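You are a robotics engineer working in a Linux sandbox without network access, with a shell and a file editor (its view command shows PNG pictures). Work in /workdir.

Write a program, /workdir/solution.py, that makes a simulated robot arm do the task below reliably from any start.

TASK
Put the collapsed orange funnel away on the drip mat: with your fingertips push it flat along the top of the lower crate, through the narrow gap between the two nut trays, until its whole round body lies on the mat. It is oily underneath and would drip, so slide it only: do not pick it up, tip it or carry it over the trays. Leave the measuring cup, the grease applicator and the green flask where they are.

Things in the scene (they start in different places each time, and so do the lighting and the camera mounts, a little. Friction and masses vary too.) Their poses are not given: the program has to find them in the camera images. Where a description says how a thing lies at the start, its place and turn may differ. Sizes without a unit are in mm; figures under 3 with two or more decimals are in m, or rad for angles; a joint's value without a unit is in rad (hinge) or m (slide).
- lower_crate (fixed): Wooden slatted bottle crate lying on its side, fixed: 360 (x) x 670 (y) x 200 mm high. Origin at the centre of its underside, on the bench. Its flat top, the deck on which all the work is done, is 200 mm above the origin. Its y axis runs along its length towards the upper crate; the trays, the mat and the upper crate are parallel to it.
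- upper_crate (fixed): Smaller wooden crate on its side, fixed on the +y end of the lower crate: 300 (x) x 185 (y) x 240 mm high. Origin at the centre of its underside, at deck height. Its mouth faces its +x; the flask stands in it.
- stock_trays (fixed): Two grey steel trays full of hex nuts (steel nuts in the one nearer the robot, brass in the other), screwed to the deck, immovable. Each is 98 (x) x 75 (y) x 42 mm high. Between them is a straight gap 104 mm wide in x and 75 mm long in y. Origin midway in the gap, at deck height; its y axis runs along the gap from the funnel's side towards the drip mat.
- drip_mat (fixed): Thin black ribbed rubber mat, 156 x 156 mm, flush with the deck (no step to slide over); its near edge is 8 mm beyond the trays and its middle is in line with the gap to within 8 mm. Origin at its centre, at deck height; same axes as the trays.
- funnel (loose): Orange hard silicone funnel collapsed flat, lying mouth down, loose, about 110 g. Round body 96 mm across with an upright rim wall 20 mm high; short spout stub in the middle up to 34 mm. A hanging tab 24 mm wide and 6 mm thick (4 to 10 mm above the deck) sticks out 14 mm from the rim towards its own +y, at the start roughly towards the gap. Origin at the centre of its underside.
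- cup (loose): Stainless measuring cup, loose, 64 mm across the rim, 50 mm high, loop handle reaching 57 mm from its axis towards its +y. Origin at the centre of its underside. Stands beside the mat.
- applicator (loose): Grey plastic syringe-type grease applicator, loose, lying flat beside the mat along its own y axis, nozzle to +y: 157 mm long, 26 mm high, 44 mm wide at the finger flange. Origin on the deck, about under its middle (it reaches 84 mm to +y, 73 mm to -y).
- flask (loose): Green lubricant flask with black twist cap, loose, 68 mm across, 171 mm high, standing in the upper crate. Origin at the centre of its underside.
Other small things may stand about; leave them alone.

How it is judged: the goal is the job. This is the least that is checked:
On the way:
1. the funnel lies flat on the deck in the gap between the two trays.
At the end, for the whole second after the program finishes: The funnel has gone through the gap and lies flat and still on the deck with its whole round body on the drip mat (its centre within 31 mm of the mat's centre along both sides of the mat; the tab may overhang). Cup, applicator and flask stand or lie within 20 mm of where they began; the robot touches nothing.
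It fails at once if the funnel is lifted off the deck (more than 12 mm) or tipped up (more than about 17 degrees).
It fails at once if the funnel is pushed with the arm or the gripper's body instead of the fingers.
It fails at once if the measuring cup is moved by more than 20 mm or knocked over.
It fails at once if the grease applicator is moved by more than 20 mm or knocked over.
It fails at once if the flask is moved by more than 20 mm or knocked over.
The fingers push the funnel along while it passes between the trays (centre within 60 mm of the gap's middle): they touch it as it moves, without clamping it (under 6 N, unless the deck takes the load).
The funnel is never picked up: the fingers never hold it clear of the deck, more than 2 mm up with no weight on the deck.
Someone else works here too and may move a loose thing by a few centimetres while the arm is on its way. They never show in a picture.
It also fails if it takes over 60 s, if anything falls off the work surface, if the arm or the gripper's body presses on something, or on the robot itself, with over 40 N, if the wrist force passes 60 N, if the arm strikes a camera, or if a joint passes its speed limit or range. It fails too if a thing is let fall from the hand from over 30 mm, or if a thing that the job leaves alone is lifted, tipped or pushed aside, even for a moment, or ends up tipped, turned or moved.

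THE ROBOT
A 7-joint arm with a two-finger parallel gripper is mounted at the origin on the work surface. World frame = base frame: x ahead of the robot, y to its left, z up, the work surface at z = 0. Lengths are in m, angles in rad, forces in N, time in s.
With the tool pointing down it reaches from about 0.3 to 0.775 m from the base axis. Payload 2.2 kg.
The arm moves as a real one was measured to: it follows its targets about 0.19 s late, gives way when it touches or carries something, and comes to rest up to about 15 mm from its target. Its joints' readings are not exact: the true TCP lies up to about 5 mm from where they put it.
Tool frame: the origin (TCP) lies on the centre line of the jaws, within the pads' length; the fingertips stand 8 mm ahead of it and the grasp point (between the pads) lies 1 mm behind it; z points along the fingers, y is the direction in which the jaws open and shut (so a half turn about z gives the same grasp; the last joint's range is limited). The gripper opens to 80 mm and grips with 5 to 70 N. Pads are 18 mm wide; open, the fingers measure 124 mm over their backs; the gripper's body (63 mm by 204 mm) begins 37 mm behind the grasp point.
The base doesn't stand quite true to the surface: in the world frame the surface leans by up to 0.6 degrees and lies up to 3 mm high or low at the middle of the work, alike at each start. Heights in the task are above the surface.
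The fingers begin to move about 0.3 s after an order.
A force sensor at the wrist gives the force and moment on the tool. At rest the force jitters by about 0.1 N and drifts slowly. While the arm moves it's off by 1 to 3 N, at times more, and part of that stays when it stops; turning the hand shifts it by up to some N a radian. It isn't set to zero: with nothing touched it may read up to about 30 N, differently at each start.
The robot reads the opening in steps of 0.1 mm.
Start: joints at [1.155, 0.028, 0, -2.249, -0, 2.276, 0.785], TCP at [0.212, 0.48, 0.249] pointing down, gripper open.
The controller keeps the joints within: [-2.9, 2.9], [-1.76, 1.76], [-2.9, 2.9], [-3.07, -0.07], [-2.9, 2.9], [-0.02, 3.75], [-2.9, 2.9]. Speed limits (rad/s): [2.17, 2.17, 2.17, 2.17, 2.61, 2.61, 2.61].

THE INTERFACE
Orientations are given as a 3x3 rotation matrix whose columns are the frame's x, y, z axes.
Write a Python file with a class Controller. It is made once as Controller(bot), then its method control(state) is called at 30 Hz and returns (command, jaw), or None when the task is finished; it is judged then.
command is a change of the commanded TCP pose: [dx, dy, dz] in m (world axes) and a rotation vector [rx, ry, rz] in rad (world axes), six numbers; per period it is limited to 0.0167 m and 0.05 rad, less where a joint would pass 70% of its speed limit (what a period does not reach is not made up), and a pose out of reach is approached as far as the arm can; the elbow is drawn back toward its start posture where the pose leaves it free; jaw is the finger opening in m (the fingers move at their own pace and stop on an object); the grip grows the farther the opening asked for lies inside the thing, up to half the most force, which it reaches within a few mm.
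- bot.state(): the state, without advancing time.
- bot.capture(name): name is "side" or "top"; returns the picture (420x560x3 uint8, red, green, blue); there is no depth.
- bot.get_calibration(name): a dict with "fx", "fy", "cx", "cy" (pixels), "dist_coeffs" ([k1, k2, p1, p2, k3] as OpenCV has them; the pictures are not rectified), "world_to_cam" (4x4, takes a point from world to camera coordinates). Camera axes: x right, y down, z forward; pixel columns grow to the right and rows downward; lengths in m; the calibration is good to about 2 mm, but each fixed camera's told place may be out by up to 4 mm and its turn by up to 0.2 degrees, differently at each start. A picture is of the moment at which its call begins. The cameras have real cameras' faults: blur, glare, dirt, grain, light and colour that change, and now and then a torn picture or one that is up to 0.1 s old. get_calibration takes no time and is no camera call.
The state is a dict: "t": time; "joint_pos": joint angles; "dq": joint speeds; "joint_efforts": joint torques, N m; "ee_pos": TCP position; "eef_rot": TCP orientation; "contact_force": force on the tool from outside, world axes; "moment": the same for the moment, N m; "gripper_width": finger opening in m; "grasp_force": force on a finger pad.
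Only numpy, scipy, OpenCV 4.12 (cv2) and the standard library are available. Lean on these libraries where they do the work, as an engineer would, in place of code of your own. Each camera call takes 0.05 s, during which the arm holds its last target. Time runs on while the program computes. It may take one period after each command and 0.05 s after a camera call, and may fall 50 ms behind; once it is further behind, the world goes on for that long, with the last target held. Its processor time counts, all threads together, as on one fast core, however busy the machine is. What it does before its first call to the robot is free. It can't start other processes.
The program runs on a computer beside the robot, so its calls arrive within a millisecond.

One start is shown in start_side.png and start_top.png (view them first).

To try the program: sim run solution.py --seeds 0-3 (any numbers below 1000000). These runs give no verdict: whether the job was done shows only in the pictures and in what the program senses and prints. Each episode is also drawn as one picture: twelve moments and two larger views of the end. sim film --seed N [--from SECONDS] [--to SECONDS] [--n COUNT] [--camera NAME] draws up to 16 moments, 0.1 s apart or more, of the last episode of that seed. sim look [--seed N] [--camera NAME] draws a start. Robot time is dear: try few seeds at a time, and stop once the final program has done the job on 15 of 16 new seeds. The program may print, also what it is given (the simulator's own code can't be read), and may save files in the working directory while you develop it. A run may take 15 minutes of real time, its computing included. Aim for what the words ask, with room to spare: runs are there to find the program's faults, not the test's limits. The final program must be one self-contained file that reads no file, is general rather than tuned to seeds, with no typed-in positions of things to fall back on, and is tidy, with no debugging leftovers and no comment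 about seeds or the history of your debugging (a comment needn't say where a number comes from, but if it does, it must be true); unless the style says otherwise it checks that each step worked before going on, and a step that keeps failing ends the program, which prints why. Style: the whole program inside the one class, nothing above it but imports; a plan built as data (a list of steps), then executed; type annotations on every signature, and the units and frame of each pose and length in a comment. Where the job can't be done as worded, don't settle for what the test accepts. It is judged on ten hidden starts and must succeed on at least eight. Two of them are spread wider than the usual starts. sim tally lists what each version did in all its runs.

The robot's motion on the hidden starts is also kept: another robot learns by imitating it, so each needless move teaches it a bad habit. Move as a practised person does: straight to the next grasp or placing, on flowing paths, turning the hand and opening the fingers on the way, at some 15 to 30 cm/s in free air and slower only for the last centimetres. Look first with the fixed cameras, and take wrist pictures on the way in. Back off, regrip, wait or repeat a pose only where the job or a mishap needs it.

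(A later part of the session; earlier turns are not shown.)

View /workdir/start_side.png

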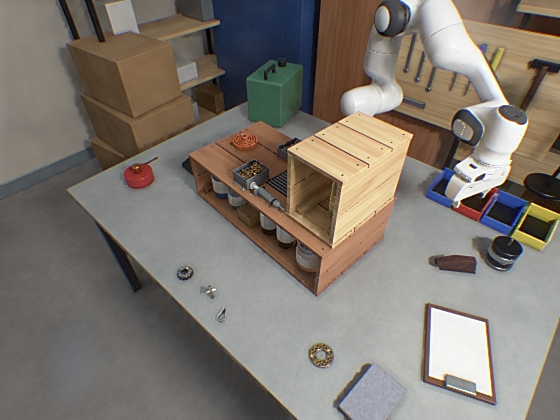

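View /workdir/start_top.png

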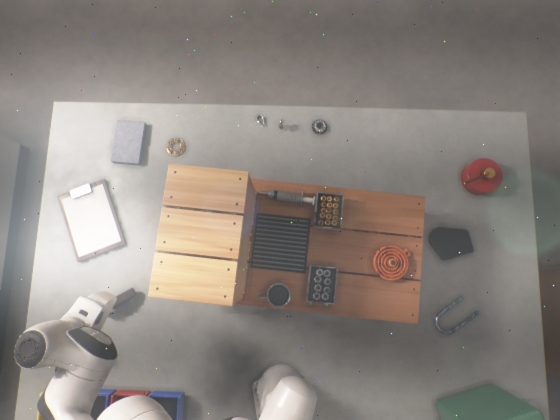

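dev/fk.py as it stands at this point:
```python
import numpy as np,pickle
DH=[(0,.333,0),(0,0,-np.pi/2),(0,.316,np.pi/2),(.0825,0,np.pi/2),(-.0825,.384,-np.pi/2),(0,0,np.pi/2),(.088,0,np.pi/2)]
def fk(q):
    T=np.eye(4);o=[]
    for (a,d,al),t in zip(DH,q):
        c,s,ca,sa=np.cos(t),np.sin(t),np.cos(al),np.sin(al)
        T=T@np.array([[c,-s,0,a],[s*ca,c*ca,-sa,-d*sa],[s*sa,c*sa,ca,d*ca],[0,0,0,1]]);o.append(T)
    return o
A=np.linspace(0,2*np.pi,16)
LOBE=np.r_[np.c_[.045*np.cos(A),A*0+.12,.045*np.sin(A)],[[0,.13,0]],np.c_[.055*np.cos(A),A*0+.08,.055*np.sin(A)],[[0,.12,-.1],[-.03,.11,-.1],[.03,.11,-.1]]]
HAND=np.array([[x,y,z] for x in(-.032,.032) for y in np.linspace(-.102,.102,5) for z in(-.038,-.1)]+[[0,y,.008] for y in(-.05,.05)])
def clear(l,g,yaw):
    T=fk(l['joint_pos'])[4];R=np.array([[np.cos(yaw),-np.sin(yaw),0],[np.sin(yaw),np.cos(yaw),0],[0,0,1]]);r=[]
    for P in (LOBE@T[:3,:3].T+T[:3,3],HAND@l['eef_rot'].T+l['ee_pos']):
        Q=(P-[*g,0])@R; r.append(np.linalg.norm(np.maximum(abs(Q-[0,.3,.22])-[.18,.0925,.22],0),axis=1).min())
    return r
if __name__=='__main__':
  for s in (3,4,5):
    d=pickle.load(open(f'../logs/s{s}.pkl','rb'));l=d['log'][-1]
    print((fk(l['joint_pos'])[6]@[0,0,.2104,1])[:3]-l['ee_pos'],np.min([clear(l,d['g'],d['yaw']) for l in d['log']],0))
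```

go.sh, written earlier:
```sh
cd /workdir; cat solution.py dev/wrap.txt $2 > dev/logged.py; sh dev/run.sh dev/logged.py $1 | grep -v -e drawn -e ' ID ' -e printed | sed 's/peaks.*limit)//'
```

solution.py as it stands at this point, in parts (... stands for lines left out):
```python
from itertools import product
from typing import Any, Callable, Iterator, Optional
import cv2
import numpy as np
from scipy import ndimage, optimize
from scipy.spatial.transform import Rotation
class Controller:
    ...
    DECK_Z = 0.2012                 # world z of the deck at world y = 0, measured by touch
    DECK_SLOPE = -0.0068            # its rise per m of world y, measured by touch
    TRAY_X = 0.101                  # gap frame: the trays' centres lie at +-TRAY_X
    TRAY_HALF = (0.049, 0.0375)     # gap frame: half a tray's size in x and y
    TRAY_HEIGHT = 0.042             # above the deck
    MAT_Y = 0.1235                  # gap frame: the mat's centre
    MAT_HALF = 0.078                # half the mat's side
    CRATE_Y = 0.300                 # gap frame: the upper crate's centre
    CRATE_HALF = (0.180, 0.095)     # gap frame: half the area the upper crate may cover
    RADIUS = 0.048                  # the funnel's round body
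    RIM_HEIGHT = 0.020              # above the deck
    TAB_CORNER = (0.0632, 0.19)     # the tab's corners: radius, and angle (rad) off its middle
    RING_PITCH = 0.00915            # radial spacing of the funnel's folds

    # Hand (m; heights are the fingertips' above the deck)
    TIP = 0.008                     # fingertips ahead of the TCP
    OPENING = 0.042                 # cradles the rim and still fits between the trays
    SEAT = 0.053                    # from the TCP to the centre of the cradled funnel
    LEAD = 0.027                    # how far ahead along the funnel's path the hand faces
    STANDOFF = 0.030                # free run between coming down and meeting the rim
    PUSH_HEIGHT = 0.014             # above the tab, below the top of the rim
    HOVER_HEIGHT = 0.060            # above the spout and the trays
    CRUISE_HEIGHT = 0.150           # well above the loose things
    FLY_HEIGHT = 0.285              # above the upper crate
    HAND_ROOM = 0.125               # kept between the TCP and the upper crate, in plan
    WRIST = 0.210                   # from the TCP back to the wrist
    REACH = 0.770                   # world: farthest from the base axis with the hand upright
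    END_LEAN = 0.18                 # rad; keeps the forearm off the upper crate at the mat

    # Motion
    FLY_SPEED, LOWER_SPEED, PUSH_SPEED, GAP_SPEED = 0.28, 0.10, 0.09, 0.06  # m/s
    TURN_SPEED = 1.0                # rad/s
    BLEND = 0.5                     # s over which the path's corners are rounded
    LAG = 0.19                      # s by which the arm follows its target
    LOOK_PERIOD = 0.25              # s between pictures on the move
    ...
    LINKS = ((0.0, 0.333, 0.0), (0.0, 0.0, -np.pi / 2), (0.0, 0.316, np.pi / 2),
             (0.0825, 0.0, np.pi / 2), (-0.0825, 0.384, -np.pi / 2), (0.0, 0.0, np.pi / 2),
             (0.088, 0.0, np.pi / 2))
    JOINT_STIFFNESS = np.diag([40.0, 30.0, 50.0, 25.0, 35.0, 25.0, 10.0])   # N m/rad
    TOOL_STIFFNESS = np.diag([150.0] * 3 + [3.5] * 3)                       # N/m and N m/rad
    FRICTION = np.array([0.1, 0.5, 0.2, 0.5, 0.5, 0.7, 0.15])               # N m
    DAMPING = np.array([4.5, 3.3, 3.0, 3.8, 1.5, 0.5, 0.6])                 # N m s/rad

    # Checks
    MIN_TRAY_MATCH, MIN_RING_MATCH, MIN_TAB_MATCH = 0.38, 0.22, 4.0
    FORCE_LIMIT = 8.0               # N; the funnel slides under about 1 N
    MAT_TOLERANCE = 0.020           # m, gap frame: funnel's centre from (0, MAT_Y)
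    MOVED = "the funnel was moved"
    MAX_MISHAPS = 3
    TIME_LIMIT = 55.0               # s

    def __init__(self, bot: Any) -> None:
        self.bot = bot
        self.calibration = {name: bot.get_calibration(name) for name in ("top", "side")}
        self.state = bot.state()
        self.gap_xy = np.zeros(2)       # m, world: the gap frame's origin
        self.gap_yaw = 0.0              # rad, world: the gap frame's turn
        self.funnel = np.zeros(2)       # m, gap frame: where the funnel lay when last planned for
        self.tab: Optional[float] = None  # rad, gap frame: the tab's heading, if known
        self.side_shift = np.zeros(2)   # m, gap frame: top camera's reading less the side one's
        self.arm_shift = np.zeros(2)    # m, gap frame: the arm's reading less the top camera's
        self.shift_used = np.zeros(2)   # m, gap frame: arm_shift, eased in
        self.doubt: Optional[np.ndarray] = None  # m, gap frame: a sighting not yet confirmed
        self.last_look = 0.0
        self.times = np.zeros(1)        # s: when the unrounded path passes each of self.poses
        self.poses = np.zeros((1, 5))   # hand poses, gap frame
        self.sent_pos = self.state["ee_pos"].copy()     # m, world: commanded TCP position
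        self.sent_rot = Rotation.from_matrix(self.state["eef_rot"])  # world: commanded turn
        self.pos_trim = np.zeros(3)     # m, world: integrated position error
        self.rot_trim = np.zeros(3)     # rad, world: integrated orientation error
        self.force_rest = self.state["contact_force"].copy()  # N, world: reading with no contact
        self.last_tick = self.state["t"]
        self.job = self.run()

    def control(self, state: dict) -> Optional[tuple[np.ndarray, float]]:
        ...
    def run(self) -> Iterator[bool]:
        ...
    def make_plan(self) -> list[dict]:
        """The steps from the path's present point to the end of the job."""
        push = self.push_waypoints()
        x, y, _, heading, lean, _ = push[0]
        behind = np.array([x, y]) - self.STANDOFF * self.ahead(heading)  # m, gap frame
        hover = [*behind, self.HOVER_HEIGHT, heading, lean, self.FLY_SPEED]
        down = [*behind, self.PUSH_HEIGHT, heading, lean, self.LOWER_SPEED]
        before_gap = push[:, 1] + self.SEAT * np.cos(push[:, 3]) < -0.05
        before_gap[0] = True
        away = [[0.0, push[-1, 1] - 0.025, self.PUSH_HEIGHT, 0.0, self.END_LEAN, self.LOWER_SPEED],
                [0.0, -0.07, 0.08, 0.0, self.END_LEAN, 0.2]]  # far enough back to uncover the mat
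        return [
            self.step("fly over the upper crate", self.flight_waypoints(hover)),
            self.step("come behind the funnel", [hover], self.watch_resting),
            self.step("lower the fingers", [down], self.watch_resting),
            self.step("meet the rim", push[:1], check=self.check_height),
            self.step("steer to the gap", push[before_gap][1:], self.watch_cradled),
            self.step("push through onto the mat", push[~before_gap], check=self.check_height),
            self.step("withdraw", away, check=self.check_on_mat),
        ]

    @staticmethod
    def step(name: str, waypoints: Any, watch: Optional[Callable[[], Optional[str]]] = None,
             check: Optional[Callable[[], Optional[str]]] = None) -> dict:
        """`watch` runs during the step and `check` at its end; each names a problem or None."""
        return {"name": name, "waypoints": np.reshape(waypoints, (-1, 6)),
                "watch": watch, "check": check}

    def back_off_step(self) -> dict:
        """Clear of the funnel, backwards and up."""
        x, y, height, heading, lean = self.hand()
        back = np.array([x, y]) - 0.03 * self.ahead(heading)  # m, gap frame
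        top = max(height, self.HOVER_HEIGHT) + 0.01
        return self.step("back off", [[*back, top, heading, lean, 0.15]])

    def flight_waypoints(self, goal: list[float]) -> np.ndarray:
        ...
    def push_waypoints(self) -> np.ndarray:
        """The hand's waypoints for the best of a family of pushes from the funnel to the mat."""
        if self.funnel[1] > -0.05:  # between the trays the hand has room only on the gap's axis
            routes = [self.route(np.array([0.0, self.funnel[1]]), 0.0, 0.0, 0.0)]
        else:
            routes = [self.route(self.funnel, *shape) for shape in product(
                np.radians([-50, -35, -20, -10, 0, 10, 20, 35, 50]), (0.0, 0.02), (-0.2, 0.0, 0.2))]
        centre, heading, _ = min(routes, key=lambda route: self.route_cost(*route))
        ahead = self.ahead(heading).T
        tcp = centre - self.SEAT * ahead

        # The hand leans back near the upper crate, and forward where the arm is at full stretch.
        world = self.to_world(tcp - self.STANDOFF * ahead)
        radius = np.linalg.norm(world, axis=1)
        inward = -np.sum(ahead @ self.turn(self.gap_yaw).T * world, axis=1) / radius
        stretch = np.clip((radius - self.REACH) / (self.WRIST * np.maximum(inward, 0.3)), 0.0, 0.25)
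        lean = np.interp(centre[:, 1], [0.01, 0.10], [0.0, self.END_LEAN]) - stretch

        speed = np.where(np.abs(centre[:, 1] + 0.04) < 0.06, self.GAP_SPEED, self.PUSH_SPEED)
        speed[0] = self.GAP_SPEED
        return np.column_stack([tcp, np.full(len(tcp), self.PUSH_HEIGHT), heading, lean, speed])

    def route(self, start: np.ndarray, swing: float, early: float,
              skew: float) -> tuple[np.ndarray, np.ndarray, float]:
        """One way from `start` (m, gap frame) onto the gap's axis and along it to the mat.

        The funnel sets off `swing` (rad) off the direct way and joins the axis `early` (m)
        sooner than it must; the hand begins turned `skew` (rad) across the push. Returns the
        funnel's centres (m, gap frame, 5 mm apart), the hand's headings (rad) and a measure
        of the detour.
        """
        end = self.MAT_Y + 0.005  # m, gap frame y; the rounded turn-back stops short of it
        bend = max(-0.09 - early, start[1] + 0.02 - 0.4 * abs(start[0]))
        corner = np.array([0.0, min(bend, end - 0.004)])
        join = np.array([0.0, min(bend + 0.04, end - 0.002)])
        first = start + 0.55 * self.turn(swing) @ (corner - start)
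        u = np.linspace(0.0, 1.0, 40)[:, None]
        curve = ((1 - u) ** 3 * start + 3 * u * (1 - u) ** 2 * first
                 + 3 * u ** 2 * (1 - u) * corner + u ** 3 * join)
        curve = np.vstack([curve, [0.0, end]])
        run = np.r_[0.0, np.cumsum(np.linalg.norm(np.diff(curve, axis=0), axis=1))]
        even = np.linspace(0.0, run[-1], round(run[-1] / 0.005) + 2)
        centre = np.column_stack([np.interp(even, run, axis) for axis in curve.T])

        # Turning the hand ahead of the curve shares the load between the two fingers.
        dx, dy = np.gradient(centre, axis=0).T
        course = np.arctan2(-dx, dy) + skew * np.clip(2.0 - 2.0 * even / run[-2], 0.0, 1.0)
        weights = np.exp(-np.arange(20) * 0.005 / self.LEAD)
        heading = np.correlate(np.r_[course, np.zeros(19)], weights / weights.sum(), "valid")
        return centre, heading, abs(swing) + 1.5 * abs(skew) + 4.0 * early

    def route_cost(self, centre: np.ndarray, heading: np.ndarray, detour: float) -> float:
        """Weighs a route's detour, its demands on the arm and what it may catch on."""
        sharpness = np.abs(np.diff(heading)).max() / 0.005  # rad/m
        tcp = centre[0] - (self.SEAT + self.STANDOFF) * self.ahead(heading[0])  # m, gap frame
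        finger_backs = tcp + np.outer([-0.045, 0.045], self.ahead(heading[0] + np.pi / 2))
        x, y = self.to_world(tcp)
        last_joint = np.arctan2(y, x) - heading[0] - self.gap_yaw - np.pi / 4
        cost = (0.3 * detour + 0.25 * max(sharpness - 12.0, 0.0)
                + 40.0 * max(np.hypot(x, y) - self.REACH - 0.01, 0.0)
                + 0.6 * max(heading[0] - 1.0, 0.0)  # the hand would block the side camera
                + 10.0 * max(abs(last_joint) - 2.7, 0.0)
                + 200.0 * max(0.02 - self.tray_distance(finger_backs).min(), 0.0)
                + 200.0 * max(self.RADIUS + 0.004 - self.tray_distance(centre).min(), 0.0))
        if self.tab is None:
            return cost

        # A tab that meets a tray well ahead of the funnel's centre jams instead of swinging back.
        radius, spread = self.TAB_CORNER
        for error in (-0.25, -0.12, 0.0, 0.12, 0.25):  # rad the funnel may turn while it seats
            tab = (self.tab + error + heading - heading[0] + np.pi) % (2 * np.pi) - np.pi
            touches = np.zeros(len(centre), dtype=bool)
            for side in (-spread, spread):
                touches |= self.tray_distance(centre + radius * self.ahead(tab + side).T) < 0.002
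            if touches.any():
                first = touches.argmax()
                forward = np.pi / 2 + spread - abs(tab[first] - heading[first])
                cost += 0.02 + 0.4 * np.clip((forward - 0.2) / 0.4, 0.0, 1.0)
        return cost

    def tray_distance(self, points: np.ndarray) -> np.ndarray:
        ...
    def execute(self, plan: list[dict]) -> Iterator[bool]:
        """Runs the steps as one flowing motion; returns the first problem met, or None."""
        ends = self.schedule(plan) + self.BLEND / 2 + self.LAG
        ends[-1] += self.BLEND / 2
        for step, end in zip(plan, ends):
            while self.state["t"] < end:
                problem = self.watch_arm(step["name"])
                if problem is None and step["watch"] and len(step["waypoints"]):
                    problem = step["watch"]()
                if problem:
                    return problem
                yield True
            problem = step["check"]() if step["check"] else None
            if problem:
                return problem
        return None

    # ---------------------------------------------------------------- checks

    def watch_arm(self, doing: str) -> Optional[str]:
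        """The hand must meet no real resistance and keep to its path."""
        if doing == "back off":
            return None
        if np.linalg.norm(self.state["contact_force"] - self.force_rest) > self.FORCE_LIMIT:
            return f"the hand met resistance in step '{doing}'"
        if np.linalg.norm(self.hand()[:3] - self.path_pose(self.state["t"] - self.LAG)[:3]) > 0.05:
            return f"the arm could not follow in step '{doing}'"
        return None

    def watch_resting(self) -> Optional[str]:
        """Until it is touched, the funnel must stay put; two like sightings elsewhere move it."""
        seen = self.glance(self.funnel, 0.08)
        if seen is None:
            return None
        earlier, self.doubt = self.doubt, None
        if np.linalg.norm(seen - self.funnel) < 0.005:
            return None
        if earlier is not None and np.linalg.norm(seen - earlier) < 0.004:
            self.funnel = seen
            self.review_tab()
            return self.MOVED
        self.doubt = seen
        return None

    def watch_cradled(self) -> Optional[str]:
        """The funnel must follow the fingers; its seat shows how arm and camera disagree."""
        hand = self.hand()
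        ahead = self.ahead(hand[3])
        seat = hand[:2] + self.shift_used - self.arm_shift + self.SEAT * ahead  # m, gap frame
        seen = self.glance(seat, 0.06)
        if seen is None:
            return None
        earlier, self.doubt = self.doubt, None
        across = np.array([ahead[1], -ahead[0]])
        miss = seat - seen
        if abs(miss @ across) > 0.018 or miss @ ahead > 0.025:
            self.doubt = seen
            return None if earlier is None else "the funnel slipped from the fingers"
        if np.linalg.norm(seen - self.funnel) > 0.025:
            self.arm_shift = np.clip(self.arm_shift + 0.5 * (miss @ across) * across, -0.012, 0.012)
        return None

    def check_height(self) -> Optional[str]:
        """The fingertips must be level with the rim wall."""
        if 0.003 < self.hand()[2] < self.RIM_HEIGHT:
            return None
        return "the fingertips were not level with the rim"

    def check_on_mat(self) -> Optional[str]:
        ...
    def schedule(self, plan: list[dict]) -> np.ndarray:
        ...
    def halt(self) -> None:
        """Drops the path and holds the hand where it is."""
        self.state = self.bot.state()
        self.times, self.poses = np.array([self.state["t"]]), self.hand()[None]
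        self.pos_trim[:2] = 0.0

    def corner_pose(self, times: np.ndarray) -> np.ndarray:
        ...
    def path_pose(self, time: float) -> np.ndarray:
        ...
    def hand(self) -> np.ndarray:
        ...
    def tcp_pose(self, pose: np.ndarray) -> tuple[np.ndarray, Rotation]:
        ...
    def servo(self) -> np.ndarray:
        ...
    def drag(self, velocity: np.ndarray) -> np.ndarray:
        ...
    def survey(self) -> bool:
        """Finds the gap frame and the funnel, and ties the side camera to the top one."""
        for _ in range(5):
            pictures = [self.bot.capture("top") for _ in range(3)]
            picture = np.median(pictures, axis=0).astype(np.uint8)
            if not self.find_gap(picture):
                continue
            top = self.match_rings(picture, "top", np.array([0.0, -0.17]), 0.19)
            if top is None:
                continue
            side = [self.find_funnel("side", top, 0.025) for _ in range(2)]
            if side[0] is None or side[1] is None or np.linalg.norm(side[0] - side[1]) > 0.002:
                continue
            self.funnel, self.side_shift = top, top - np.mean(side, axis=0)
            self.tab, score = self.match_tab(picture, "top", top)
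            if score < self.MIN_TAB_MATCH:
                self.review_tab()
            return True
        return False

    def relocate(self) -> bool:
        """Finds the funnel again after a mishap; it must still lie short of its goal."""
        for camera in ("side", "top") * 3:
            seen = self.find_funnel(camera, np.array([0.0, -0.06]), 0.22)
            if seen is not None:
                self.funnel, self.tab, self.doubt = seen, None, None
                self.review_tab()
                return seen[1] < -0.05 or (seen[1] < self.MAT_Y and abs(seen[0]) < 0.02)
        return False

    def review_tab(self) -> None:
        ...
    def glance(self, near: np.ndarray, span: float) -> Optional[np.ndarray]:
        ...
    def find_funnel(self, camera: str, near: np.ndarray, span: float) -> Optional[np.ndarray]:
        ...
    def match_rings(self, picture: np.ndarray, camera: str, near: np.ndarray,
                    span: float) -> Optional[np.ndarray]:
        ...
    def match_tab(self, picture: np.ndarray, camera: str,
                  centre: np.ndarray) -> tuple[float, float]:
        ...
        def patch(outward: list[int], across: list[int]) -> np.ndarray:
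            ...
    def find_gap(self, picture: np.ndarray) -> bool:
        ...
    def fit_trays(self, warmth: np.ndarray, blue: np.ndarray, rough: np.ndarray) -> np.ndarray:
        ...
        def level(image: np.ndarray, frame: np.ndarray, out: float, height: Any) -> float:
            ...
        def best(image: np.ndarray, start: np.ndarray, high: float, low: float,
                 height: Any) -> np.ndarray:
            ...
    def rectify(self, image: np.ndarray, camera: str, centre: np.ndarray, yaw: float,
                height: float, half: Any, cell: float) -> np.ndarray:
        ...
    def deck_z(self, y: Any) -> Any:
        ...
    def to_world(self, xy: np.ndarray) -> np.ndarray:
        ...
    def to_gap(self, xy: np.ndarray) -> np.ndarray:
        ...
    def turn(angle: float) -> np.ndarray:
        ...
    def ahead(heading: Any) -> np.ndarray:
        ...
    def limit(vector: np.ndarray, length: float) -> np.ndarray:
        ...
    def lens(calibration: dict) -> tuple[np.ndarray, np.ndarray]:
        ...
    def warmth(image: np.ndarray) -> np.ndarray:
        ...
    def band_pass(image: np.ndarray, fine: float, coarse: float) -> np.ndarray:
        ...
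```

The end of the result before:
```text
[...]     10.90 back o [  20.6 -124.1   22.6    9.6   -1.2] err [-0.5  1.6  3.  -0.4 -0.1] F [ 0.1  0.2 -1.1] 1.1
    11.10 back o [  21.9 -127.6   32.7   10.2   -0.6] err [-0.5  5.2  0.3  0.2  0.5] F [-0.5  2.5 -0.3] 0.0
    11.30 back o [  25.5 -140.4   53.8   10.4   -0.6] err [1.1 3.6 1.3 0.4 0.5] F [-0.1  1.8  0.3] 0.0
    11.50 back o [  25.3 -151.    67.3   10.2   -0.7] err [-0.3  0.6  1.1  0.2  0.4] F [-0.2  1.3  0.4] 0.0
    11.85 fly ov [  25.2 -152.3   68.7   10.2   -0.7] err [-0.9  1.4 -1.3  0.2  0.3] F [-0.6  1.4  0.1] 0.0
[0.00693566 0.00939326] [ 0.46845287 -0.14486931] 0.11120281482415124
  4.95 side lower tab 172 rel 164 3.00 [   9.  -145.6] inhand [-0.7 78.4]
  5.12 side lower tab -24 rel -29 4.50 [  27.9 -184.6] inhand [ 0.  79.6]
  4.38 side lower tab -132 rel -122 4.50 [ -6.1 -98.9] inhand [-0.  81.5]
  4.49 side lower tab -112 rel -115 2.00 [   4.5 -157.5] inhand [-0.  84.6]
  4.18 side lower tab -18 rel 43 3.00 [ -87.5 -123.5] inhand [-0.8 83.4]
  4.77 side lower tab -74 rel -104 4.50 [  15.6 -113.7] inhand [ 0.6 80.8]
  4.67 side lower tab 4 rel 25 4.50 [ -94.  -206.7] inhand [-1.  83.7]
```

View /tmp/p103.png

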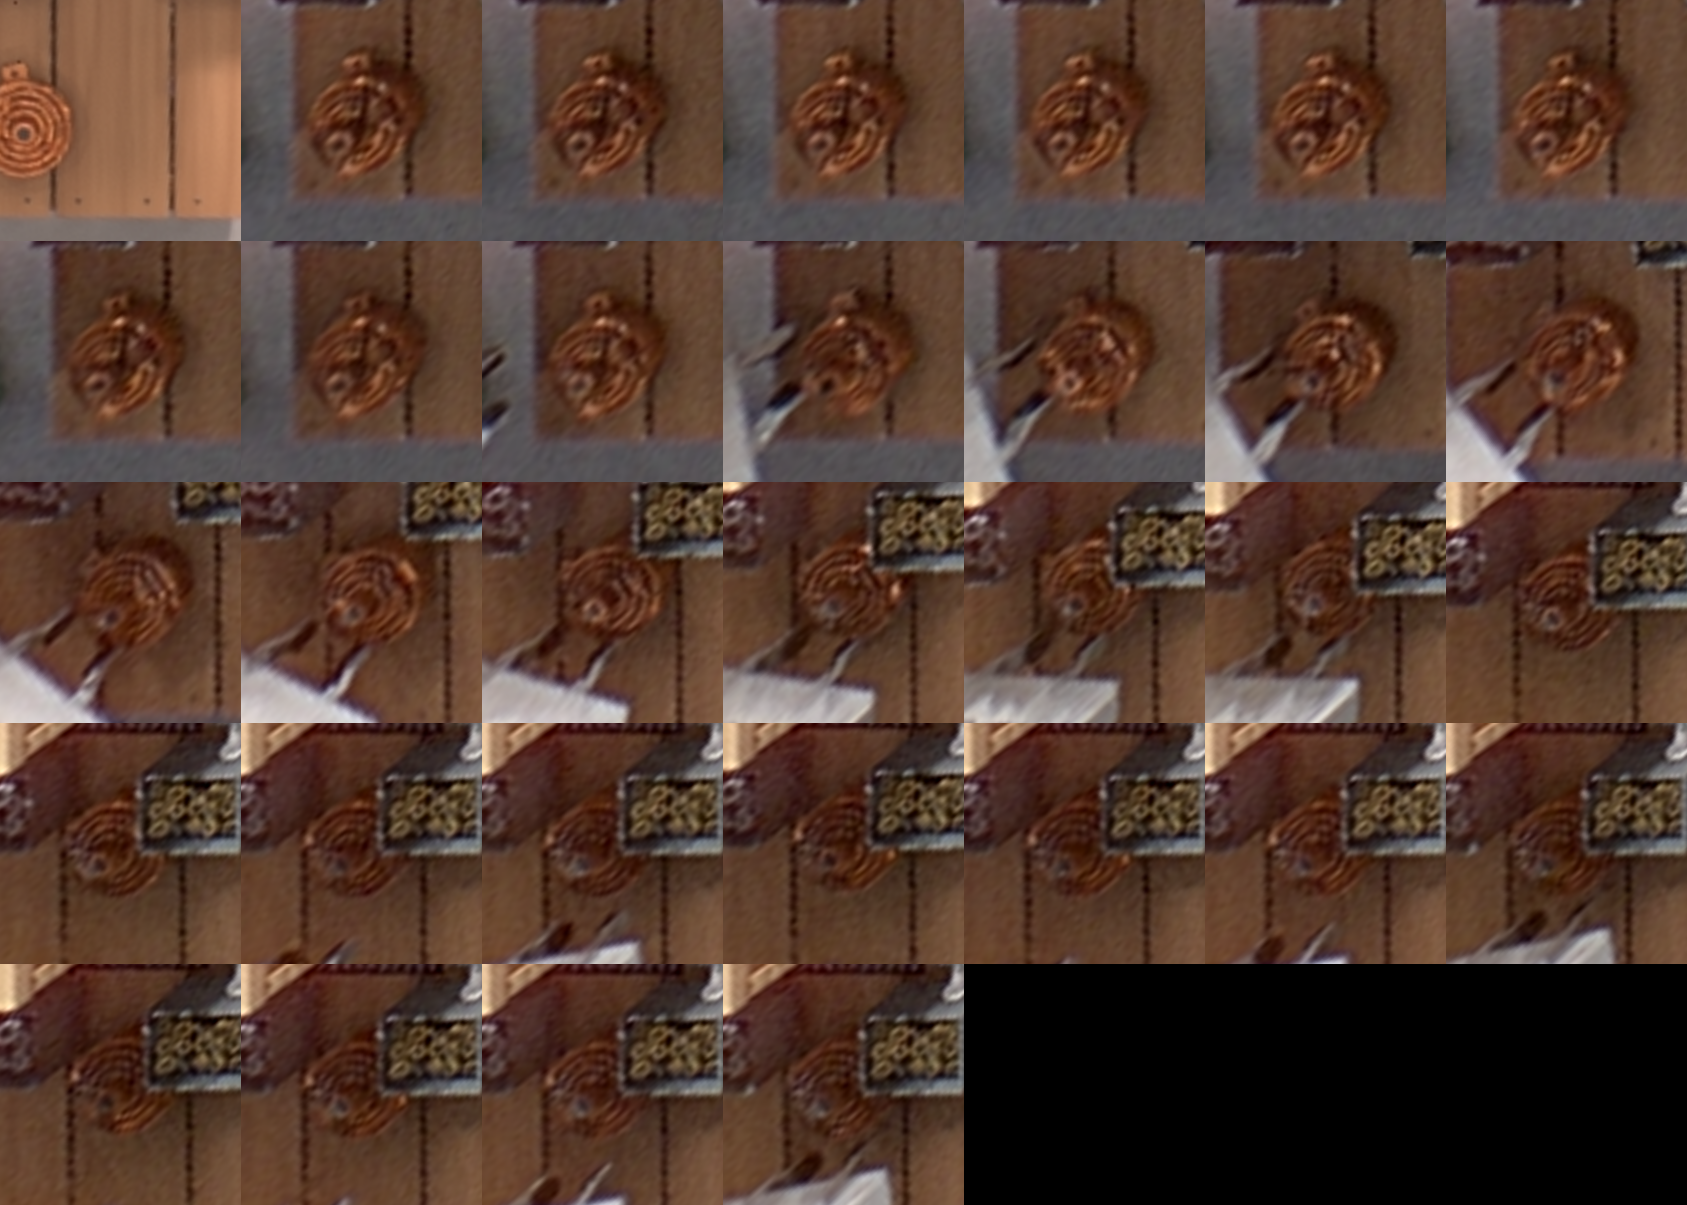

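```bash
cd /workdir/dev; python3 - <<'E'
import sys;sys.path.insert(0,'/workdir')
import pickle,numpy as np,cv2
from solution import Controller
d=pickle.load(open('../logs/s103.pkl','rb'))
class Bot:
    def state(s): return d['log'][0]
    def get_calibration(s,n): return d['cal'][n]
c=Controller(Bot());c.gap_xy=d['g'];c.gap_yaw=d['yaw'];o=[]
for k in d['looks']:
    if k['t']<4.6 or k['t']>9.6: continue
    im=c.rectify(k['pic'],'side',c.to_world(k['r']),d['yaw'],.02,(.1,.1),.0005)[::-1].astype(float);im=np.clip(im*1.7,0,255).astype(np.uint8).copy()
    X=lambda p:((p-k['r'])*[2000,-2000]+200).astype(int)
    cv2.circle(im,(200,200),96,(0,255,0));h=k['hand']
    for sg in(-1,1): cv2.circle(im,X(h[:2]+k['used']+c.turn(h[3])@[sg*.021,.009]),3,(0,255,255),-1)
    for sg in(-1,1): cv2.circle(im,X(np.array([sg*.052,-.0375])),3,(255,0,255),-1)
    o.append(im)
o=o[:12];cv2.imwrite('/tmp/a.png',np.vstack([np.hstack(o[i:i+4]) for i in (0,4,8)])[...,::-1])
E
sim film --seed 103 --from 5 --to 9 --n 12 --camera top
```

View /tmp/a.png

```text
picture: /workdir/dev/pics/part_0_103.png
```

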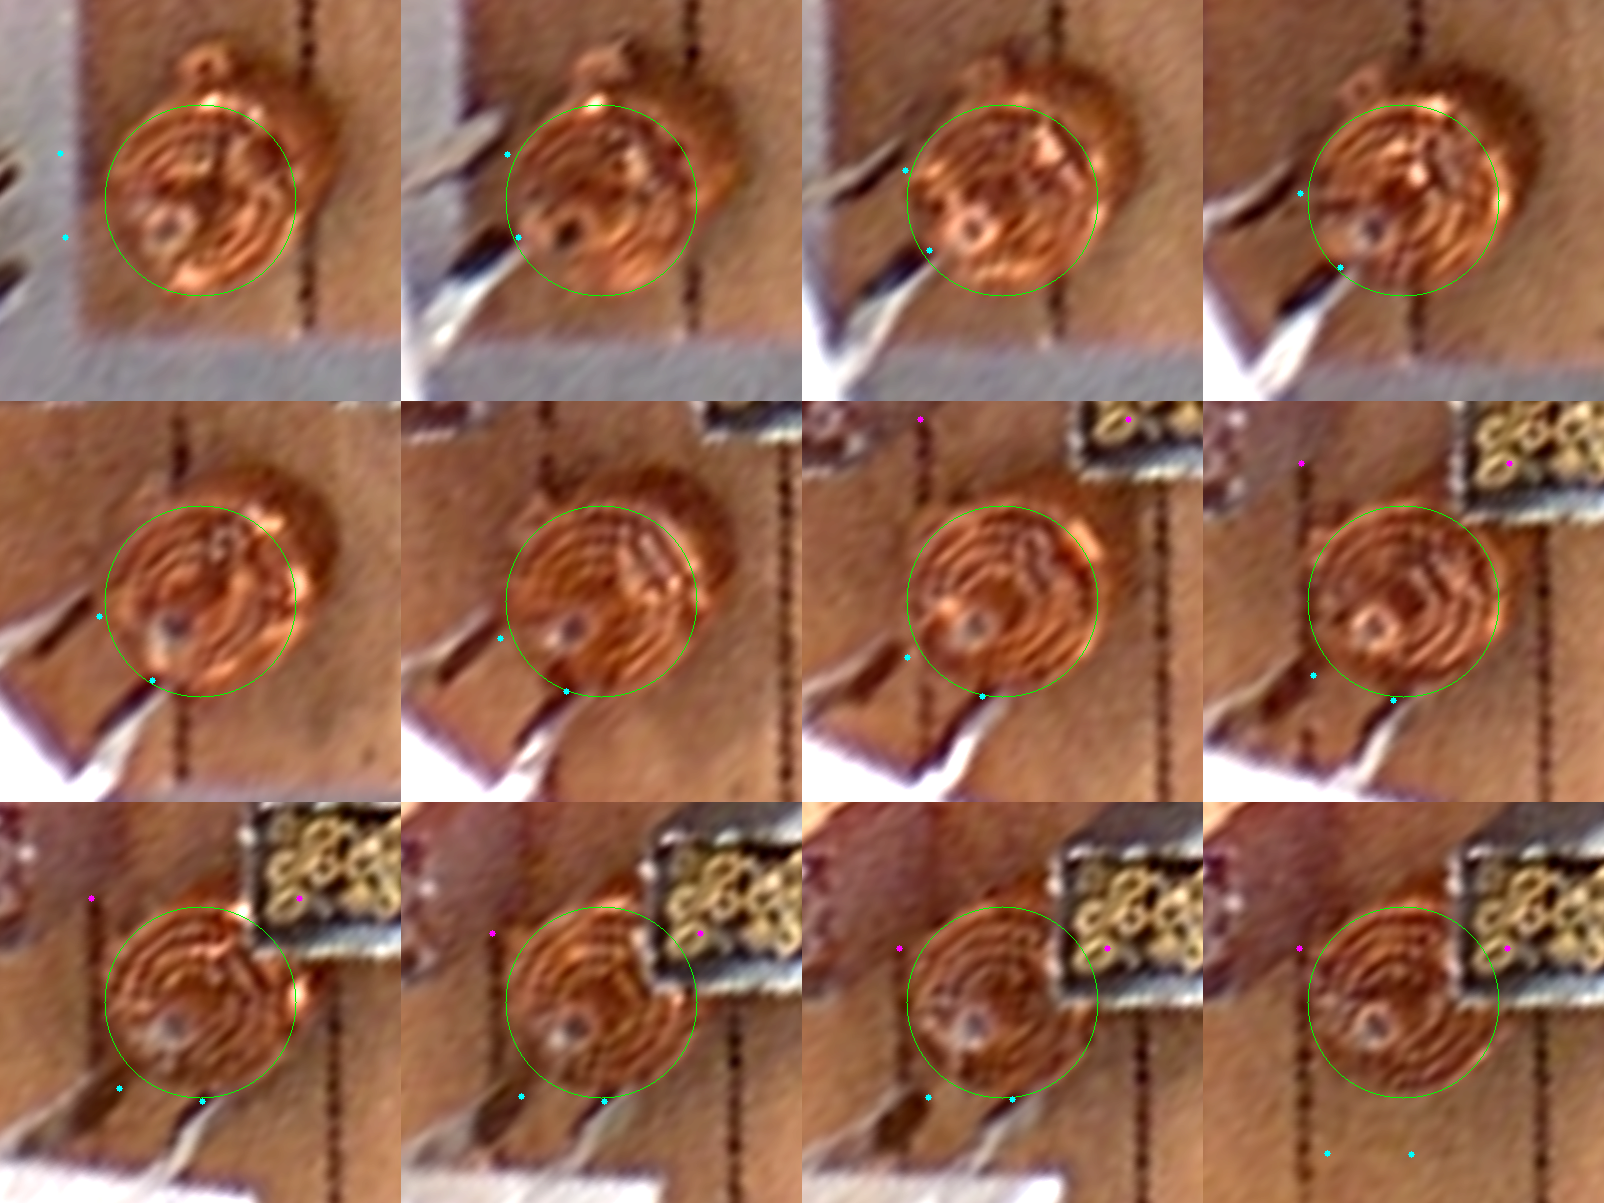

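```bash
cd /workdir/dev; rm -rf pics; cat > sh.py <<'E'
import sys;sys.path.insert(0,'/workdir')
import pickle,numpy as np
from solution import Controller
np.set_printoptions(precision=1,suppress=True,linewidth=200)
for s in sys.argv[1:]:
    d=pickle.load(open(f'../logs/s{s}.pkl','rb'))
    class Bot:
        def state(s): return d['log'][0]
        def get_calibration(s,n): return d['cal'][n]
    c=Controller(Bot());c.gap_xy=d['g'];c.gap_yaw=d['yaw']
    R=np.array([k['hand'][:2]+k['used']+c.SEAT*c.ahead(k['hand'][3])-k['r']-d['ss'] for k in d['looks'] if k['doing'][:5]=='steer' and k['r'] is not None])*1e3
    k=d['looks'][-1];x=''
    if k['cam']=='top' and k['r'] is not None:
        a,sc=c.match_tab(k['pic'],'top',k['r']);ext=63.2*np.sin(np.pi-abs(a)+.19)
        x='tab %.0f endx %.1f'%(np.degrees(a),k['r'][0]*1e3)+(' wall-implied %.1f'%(np.sign(a)*(ext-52)) if 2<abs(a)<2.5 else '')
    print(s,'-ss',-d['ss']*1e3,'res y %.1f x'%R[-3:,1].mean(),R[:,0],x)
E
python3 sh.py 0 2 13 16 $(seq 100 107)
```

```text
0 -ss [-5.  -2.6] res y -3.7 x [-3.1 -3.4 -3.4 -3.3 -2.8] tab -32 endx -0.8
2 -ss [3.4 6. ] res y -1.9 x [-4.  -5.2 -6.7 -6.2 -6.2 -5.5 -6.  -5.1] tab -134 endx -2.1 wall-implied -0.9
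13 -ss [-6.4 -4.5] res y -4.9 x [-0.3 -3.9 -3.6 -3.4 -2.9 -2.5 -2.2 -2. ] tab -34 endx -4.4
16 -ss [ 4.1 -2.8] res y -0.9 x [2.5 2.4 2.3 1.4 1.3 1.2 1.3 1.1] tab 136 endx -3.3 wall-implied -0.3
100 -ss [2.8 3.8] res y 1.1 x [0.6 0.  0.1 0.3 1.1] tab 136 endx -0.2 wall-implied -0.3
101 -ss [-0.4 -3.8] res y -4.4 x [-1.1 -2.  -1.5 -1.7 -1.1 -1.  -0.8 -0.6] tab -32 endx -1.2
102 -ss [-3.3 -9.1] res y -6.1 x [-2.6 -2.2 -2.2 -2.3] tab -136 endx -0.7 wall-implied 0.3
103 -ss [-6.9 -9.4] res y -13.3 x [ -7.3  -7.   -9.2 -10.1 -13.3 -15.4 -18.9 -19.8 -23.4 -21.9] 
104 -ss [-3.9 -8.2] res y -6.3 x [2.5 3.4 3.6 3.3 3.3 3.6] tab -136 endx -5.2 wall-implied 0.3
105 -ss [-9.2 -9.1] res y -9.8 x [-6.6 -4.6 -4.8 -5.  -5.2 -5.5 -5.4 -5.2 -5.5] tab -146 endx 0.5
106 -ss [2.6 2.1] res y -1.4 x [ 0.7 -1.6 -1.7 -1.  -0.5] tab -134 endx -1.2 wall-implied -0.9
107 -ss [0.2 5.5] res y 0.5 x [1.4 0.1 0.2 0.2 0.4 0.8 0.4 0.6 0.7 0.5] tab 22 endx -4.8
```

```bash
cd /workdir; cp solution.py dev/v2.py.txt; python3 - <<'E'
s=open('solution.py').read()
def rep(a,b):
    global s
    assert s.count(a)==1,a
    s=s.replace(a,b)
def between(a,b,new):
    global s
    i=s.index(a);j=s.index(b,i);s=s[:i]+new+s[j:]
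rep("OPENING = 0.042","OPENING = 0.048");rep("SEAT = 0.053","SEAT = 0.052");rep("LEAD = 0.027","LEAD = 0.030")
rep("    FORCE_LIMIT = 8.0               # N; the funnel slides under about 1 N\n","    FREE_FORCE, PUSH_FORCE = 10.0, 6.5  # N allowed in free air, and while pushing\n")
rep('''        self.last_look = 0.0
''','''        self.last_miss: Optional[np.ndarray] = None  # m, gap frame: arm less camera, last look
        self.last_look = 0.0
''')
between('''            self.step("meet the rim"''','''    def back_off_step''','''            self.step("meet the rim", push[:1], None, self.check_height, self.PUSH_FORCE),
            self.step("steer to the gap", push[before_gap][1:], self.watch_cradled, None,
                      self.PUSH_FORCE),
            self.step("push through onto the mat", push[~before_gap], None, self.check_height,
                      self.PUSH_FORCE),
            self.step("withdraw", away, None, self.check_on_mat),
        ]

    @staticmethod
    def step(name: str, waypoints: Any, watch: Optional[Callable[[], Optional[str]]] = None,
             check: Optional[Callable[[], Optional[str]]] = None,
             force: float = FREE_FORCE) -> dict:
        """`watch` runs during the step and `check` at its end; each names a problem or None."""
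        return {"name": name, "waypoints": np.reshape(waypoints, (-1, 6)),
                "watch": watch, "check": check, "force": force}

''')
rep('heading, lean, 0.15]])','heading, lean, 0.15]], force=np.inf)')
between('''        """The hand's waypoints for the best''','''        ahead = self.ahead(heading).T''','''        """The hand's waypoints while it pushes the funnel from where it lies to the mat."""
        centre, heading = self.choose_route()
''')
between('''    def route(self''','''        first = start''','''    def choose_route(self) -> tuple[np.ndarray, np.ndarray]:
        """The route that suits the funnel's place and the turn of its tab."""
        x, y = self.funnel
        if y > -0.03:   # between the trays the hand has room only on the gap's axis
            return self.route(np.array([0.0, y]))
        if y > -0.085:  # in the mouth: push slantwise, off the nearer corner
            return self.route(self.funnel, lane=-np.sign(x) * 0.004)
        shapes = product(np.radians([-50, -35, -20, -10, 0, 10, 20, 35, 50]), (0.0, 0.02),
                         (-0.17, 0.0, 0.17))
        shape = min(shapes, key=lambda s: self.route_cost(*self.route(self.funnel, *s))
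                    + np.abs(s) @ [0.3, 1.2, 0.45])
        if self.tab is None:
            return self.route(self.funnel, *shape)

        # A leading tab gets room to pass. One that must swing back takes the funnel to its own
        # side, so that the body cannot wedge on the opposite tray.
        entry = self.tab - self.route(self.funnel, *shape)[1][0]  # rad, gap frame
        lane = 0.002 * np.sin(entry) * np.sign(np.cos(entry) - 0.6)
        return self.route(self.funnel, *shape, lane=lane)

    def route(self, start: np.ndarray, swing: float = 0.0, early: float = 0.0, skew: float = 0.0,
              lane: float = 0.0) -> tuple[np.ndarray, np.ndarray]:
        """One way from `start` (m, gap frame) through the gap to the mat.

        The funnel sets off `swing` (rad) off the direct way, straightens out `early` (m) sooner
        than it must and enters the gap at x = `lane` (m); the hand begins turned `skew` (rad)
        across the push. Returns the funnel's centres (m, gap frame, about 5 mm apart) and the
        hand's headings (rad).
        """
        end = self.MAT_Y + 0.005  # m, gap frame y; the rounded turn-back stops short of it
        bend = max(-0.09 - early, start[1] + 0.02 - 0.4 * abs(start[0]))
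        corner = np.array([lane, min(bend, end - 0.004)])
        join = np.array([lane, min(bend + 0.04, end - 0.002)])
''')
rep("return centre, heading, abs(swing) + 1.5 * abs(skew) + 4.0 * early","return centre, heading")
rep(", heading: np.ndarray, detour: float) -> float",", heading: np.ndarray) -> float")
rep("Weighs a route's detour, its demands on the arm and what it may catch on.","Weighs a route's demands on the arm and on the cradle, and what it may catch on.")
rep("0.3 * detour + 0.25 * max(sharpness - 12.0, 0.0)","0.2 * max(sharpness - 10.0, 0.0)")
rep("[-0.045, 0.045]","[-0.046, 0.046]")
rep('self.watch_arm(step["name"])','self.watch_arm(step)')
between('''    def watch_arm''','''    def watch_resting''','''    def watch_arm(self, step: dict) -> Optional[str]:
        """The hand must meet no real resistance and keep to its path."""
        if np.linalg.norm(self.state["contact_force"] - self.force_rest) > step["force"]:
            return f"the hand met resistance in step '{step['name']}'"
        if np.linalg.norm(self.hand()[:3] - self.path_pose(self.state["t"] - self.LAG)[:3]) > 0.05:
            return f"the arm could not follow in step '{step['name']}'"
        return None

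''')
between('''        """The funnel must follow''','''    def check_height''','''        """The funnel must follow the fingers; a steady seat shows how arm and camera disagree."""
        hand = self.hand()
        ahead = self.ahead(hand[3])
        across = np.array([ahead[1], -ahead[0]])
        seat = hand[:2] + self.shift_used + self.SEAT * ahead  # m, gap frame, the arm's reading
        seen = self.glance(seat - self.arm_shift, 0.06)
        if seen is None:
            return None
        earlier, self.doubt = self.doubt, None
        last_miss, self.last_miss = self.last_miss, seat - seen
        stray = self.last_miss - self.arm_shift
        if abs(stray @ across) > 0.014 or stray @ ahead > 0.025:
            self.doubt = seen
            return None if earlier is None else "the funnel slipped from the fingers"
        steady = last_miss is not None and abs((self.last_miss - last_miss) @ across) < 0.0012
        if steady and np.linalg.norm(seen - self.funnel) > 0.02:
            self.arm_shift = self.arm_shift + np.clip(0.6 * stray @ across, -0.002, 0.002) * across
        return None

''')
rep('''        self.pos_trim[:2] = 0.0
''','''        self.pos_trim[:2] = 0.0
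        self.last_miss = None
''')
rep('''            self.tab, score = self.match_tab(picture''','''            self.arm_shift = -self.side_shift / 2  # the truth most likely lies between the two
            self.shift_used = self.arm_shift.copy()
            self.tab, score = self.match_tab(picture''')
rep("return seen[1] < -0.05 or","return seen[1] < -0.03 or")
open('solution.py','w').write(s)
E
cd dev; sed -i 's/s.doing=d;/s.doing=d["name"];/' wrap.txt; sed -i 's/w\[:,3\],0)/w[:,3])/' off.py; python3 off.py 0 17 | cut -c1-40,85-; sh go.sh 103,0,2,102; python3 an2.py 103 0 2 102; python3 sh.py 103 0 2 102
python3 - <<'E'
import pickle,numpy as np
from fk import clear
d=pickle.load(open('../logs/s102.pkl','rb'))
for l in d['log'][:70:5]: print(round(l['t'],2),(l['hand'][:3]*1e3).round(),np.round(clear(l,d['g'],d['yaw']),3))
E
```

```text
0 True 0.02 [489.9 -61. ] -8 f [ -13.8 --62.    4.8] h0 -25 lean 0 entrytab -39 r 0.486 9.0
1 True 0.02 [637.6 -94.5] 8 f [ -50.4 -1.3 -178.     2.6] h0 -25 lean 0 entrytab -171 r 0.700 10.4
2 True 0.02 [486.4 -50.6] -7 f [ 102.9 --12.    4.7] h0 82 lean 0 entrytab -95 r 0.695 10.7
3 True 0.04 [ 545.2 -113.1] 1 f [  27.3  104.    3.9] h0 2 lean 0 entrytab 102 r 0.706 10.5
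4 True 0.02 [ 549.6 -104.4] -7 f [   7.2    4.5  -98.     3.8] h0 3 lean 0 entrytab -105 r 0.649 10.0
5 True 0.02 [492.6  68.5] -4 f [  73.6 --94.    4.1] h0 31 lean 0 entrytab -127 r 0.629 10.4
6 True 0.03 [542.5  60. ] -2 f [  40.9 --72.    4.4] h0 30 lean 0 entrytab -104 r 0.650 9.9
7 True 0.02 [467.  -29.5] -5 f [  51.5 -174.    2.9] h0 39 lean 0 entrytab 124 r 0.600 9.7
8 True 0.02 [484.8   1.1] 5 f [ -43.4 -1.    2.2] h0 -36 lean 0 entrytab 133 r 0.462 9.5
9 True 0.04 [ 446.4 -146.3] 5 f [ -69.7 166.    3. ] h0 -29 lean 0 entrytab 130 r 0.566 10.6
10 True 0.03 [ 466.1 -153.5] -6 f [  34.     4.6 -102.     4. ] h0 23 lean 0 entrytab -126 r 0.643 10.0
11 True 0.02 [422.2   3.8] -8 f [  94.2  -68.    4.7] h0 39 lean 0 entrytab -107 r 0.599 10.7
12 True 0.02 [ 582.8 -105.6] -6 f [ -47.   4.2] h0 -30 lean 0 entrytab 106 r 0.597 10.1
13 True 0.02 [628.9   4.2] -4 f [  74.2  4.7] h0 13 lean 0 entrytab -19 r 0.748 10.2
14 True 0.03 [516.8  14.7] 6 f [-105.6 -2.8] h0 -42 lean 0 entrytab 135 r 0.471 10.6
15 True 0.03 [454.7 -59.3] -8 f [  23.4    4.7 -148.     4.5] h0 12 lean 0 entrytab -160 r 0.569 10.2
16 True 0.03 [630.3 -16.8] -3 f [ -79.8  4.3] h0 -56 lean 0 entrytab 92 r 0.510 9.0
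17 True 0.02 [588.8 -61.9] -2 f [  32.   4.7] h0 26 lean 0 entrytab 12 r 0.707 9.6
(0, -0.125) -107:0.4 -97:0.6 -96:0.6 -90 -20:0.1 -10:0.1 0:0.0 10:0.1 20:0.1 22:0.1 32:0.6 38:1.1 71:1.8 80:1.3 90:0.8 96:0.6 97:0.6 107:0.4
(-0.015, -0.13) -101:0.5 -94:0.7 -86:1.0:0.1 -4:0.0 5:0.0 16:0.1 26:0.2 24:0.2 32:0.6 38:1.3 75:1.6 85:1.1 95:0.6 102:0.5 103:0.5 113:0.4 123:0.4
(0.05, -0.128) -145:0.2 -135:0.3 -125:0.-87:1.6 -44:1.8 -40:1.1 -33:0.6 -23:0.1 -17:0.1 -6:0.0 3:0.0 13:0.1 23:0.1 24:0.4 31:1.0 41:1.4 69:2.0 79:1.4
(-0.08, -0.128) -39:1.5 -29:1.0 -19:0.5 2:0.9 47:1.6 86:2.2 80:1.8 90:1.2 100:0.9 95:0.6 105:0.5 115:0.4 125:0.4 136:0.3 146:0.2 156:0.1 166:0.1
(0.1, -0.17) -160:0.1 -150:0.2 -140:0.3 -98:0.6 -91:0.9 -90:1.1 -41:1.1 -24:0.2 -21:0.1 -20:0.1 -10:0.1 0:0.0 9:0.1 19:0.1 23:0.1 26:0.3 18:0.4 22:0.8
(0.0, -0.2) -109:0.5 -104:0.5 -104:0.5 -.2 -20:0.1 -10:0.1 0:0.0 10:0.1 20:0.1 24:0.2 25:0.2 20:0.2 31:0.7 98:0.6 99:0.5 104:0.5 104:0.5 109:0.5
(0.07, -0.2) -141:0.3 -131:0.4 -121:0.4 -92:0.8 -20:0.1 -26:0.2 -26:0.2 -22:0.1 -12:0.1 -1:0.0 8:0.1 18:0.1 23:0.1 23:0.1 26:0.2 32:0.6 98:0.6 99:0.5
(0.11, -0.11) -189:0.7 -179:0.7 -169:0.71 -109:1.1 -99:1.2 -107:1.5 -97:1.6 -87:2.0 -77:2.5 -44:2.5 -39:1.8 -24:1.1 -19:0.8 -9:0.7 0:0.7 10:0.7 20:0.8 22:0.9
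seed 103: ran (12.83 s, 0.05 s of it while the program computed)
  : {'wrist_N': 1.26, 'joint_speed': 0.41}
    Done: the funnel lies on the drip mat.
seed 0: ran (11.37 s, 0.06 s of it while the program computed)
  : {'wrist_N': 1.25, 'joint_speed': 0.34}
    Done: the funnel lies on the drip mat.
seed 2: ran (13.03 s, 0.07 s of it while the program computed)
  : {'wrist_N': 1.4, 'joint_speed': 0.47}
    Done: the funnel lies on the drip mat.
seed 102: ran (10.97 s, 0.05 s of it while the program computed)
  : {'wrist_N': 1.55, 'joint_speed': 0.27}
    Done: the funnel lies on the drip mat.
4 run
seed 103 f0 [ -96.7 -179.3] clear [19.8 43. ] z 12.7..15.4 F 2.8 grip 0.5 shift [-1.  -6.8] seen 10/10 end top [ 0.4 -4.7]
seed 0 f0 [ -13.8 -129.9] clear [49.3 42. ] z 13.1..15.7 F 3.1 grip 0.3 shift [-2.7 -1.3] seen 5/5 end top [-1.  -5.5]
seed 2 f0 [ 102.9 -171.1] clear [46.2 37.7] z 13.5..16.6 F 3.3 grip 1.2 shift [-4.8  1.6] seen 8/10 end top [-1.2 -2.7]
seed 102 f0 [ -6.2 -99.2] clear [63.9 15.1] z 12.6..16.4 F 2.8 grip 0.6 shift [-1.9 -4.5] seen 4/4 end top [-0.8 -7.8]
103 -ss [-6.9 -9.4] res y -9.8 x [-4.7 -2.4 -1.4 -1.1 -1.6 -2.1 -2.2 -1.8 -2.  -0.8] tab 140 endx 0.4 wall-implied -3.0
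0 -ss [-5.  -2.6] res y -2.5 x [-2.9 -3.2 -2.9 -3.2 -2.6] tab -36 endx -1.0
2 -ss [3.4 6. ] res y -1.4 x [-0.9 -3.  -4.2 -6.6 -6.5 -5.9 -5.7 -5.1] tab -138 endx -1.2 wall-implied 1.6
102 -ss [-3.3 -9.1] res y -5.3 x [-2.3 -2.4 -2.  -2. ] tab -138 endx -0.8 wall-implied 1.6
0.0 [-282.  419.   42.] [0.192 0.016]
0.47 [-282.  419.   42.] [0.192 0.016]
0.63 [-282.  419.   46.] [0.192 0.017]
0.8 [-281.  421.   66.] [0.193 0.018]
0.97 [-281.  422.  107.] [0.2   0.018]
1.13 [-282.  420.  157.] [0.218 0.017]
1.3 [-283.  418.  204.] [0.241 0.017]
1.47 [-282.  414.  242.] [0.264 0.048]
1.63 [-275.  398.  267.] [0.276 0.056]
1.8 [-259.  365.  282.] [0.277 0.053]
1.97 [-239.  325.  286.] [0.268 0.046]
2.13 [-223.  279.  284.] [0.258 0.043]
2.3 [-206.  238.  284.] [0.249 0.043]
2.47 [-187.  197.  284.] [0.241 0.053]
```

```bash
cd /workdir; sed -i 's/END_LEAN = 0.18 /END_LEAN = 0.22 /' solution.py; cd dev
cat > jam.txt <<'E'
_C=Controller
class Controller(_C):
    first=True
    def choose_route(s):
        if not s.first: return super().choose_route()
        s.first=False
        e=s.tab-s.route(s.funnel)[1][0];print('entry',np.degrees(e))
        s.watch_cradled=lambda:None
        return s.route(s.funnel,lane=0.008*np.sign(np.sin(e)) if abs(e)>1.3 else 0.)
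E
cat > mv.txt <<'E'
_C=Controller
class Controller(_C):
    fake=True
    def match_rings(s,pic,cam,near,span):
        k=int(abs(s.gap_xy[0])*1e4)
        if s.fake and s.doing and s.hand()[2]<[.2,.075,.05,.03][s.mode] and s.hand()[1]<0: s.fake=False;print('jump at',s.state['t'],s.hand()[2])
        r=super().match_rings(pic,cam,near,span+.03)
        return r+s.off if r is not None and s.fake else r
    def survey(s):
        s.fake=False;s.mode=0;ok=super().survey();s.fake=True
        s.mode,s.off=[(0,[.03,0]),(1,[-.025,-.02]),(2,[.02,.025]),(3,[-.03,0])][int(np.argmin(abs(s.gap_xy[0]-np.array([.6376,.4926,.4661,.5888]))))]
        s.off=np.array(s.off);s.funnel=s.funnel+s.off;return ok
E
sh go.sh 3,12,13,2 dev/jam.txt; python3 an2.py 3 12 13 2; sh go.sh 1,5,10,17 dev/mv.txt; python3 an2.py 1 5 10 17
```

```text
seed 3: ran (12.81 s, 0.09 s of it while the program computed)
  : {'wrist_N': 1.28, 'joint_speed': 0.39}
    entry 90.85067428988397
    Done: the funnel lies on the drip mat.
seed 12: ran (12.52 s, 0.07 s of it while the program computed)
  : {'wrist_N': 2.55, 'joint_speed': 0.45}
    entry 96.07737537261208
    Done: the funnel lies on the drip mat.
seed 13: ran (15.45 s, 0.07 s of it while the program computed)
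  : {'wrist_N': 8.41, 'joint_speed': 0.41}
    entry -47.619074756601
    Trying again: the hand met resistance in step 'steer to the gap'.
    Done: the funnel lies on the drip mat.
seed 2: ran (15.82 s, 0.07 s of it while the program computed)
  : {'wrist_N': 4.6, 'joint_speed': 0.41}
    entry -63.00495554326384
    Trying again: the hand met resistance in step 'steer to the gap'.
    Done: the funnel lies on the drip mat.
4 run
seed 3 f0 [  27.3 -203.9] clear [31.6 42.5] z 13.5..16.4 F 2.8 grip 0.7 shift [-2.1  0. ] seen 0/0 end top [-1.2 -5.8]
seed 12 f0 [ -47.3 -204.2] clear [46.8 55.9] z 11.4..16.5 F 3.0 grip 1.4 shift [ 0.7 -2.8] seen 0/0 end top [ 0.4 -4.5]
seed 13 f0 [  74.2 -170.2] clear [62.5 44.7] z 12.9..18.2 F 8.2 grip 3.8 shift [-3.2 -2.2] seen 0/0 end top [-4.1 -4. ]
seed 2 f0 [ 102.9 -171.1] clear [47.6 39.2] z 13.9..16.6 F 7.1 grip 3.4 shift [1.7 3. ] seen 0/0 end top [ 3.9 -1. ]
seed 1: ran (12.84 s, 0.06 s of it while the program computed)
  : {'wrist_N': 3.11, 'joint_speed': 0.44}
    jump at 3.9583 0.1795815569105914
    Done: the funnel lies on the drip mat.
seed 5: ran (14.77 s, 0.11 s of it while the program computed)
  : {'wrist_N': 1.55, 'joint_speed': 0.42}
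    jump at 4.6417 0.061902429529673425
    Trying again: the funnel was moved.
    Done: the funnel lies on the drip mat.
seed 10: ran (14.57 s, 0.06 s of it while the program computed)
  : {'wrist_N': 1.24, 'joint_speed': 0.41}
    jump at 4.8417 0.04628491786974326
    Trying again: the funnel was moved.
    Done: the funnel lies on the drip mat.
seed 17: ran (14.19 s, 0.07 s of it while the program computed)
  : {'wrist_N': 1.23, 'joint_speed': 0.36}
    jump at 4.775 0.029051424014920474
    Trying again: the funnel was moved.
    Done: the funnel lies on the drip mat.
4 run
seed 1 f0 [ -50.4 -197.9] clear [34.6 42. ] z 13.7..15.9 F 4.8 grip 0.3 shift [ 0.4 -3.8] seen 9/9 end top [-0.6 -0.4]
seed 5 f0 [  73.6 -208.2] clear [67.3 15.7] z 13.3..15.0 F 2.9 grip 0.2 shift [ 1.5 -1.2] seen 9/9 end top [-1.3 -6.6]
seed 10 f0 [  34.5 -162.1] clear [31.6 42.5] z 13.4..15.7 F 3.5 grip 0.4 shift [0.3 1.3] seen 7/7 end top [ 0.6 -4.7]
seed 17 f0 [  32.  -146.1] clear [49.6 41.8] z 12.6..16.2 F 3.0 grip 0.2 shift [ 4.2 -4.2] seen 6/6 end top [-1.1 -3.6]
```

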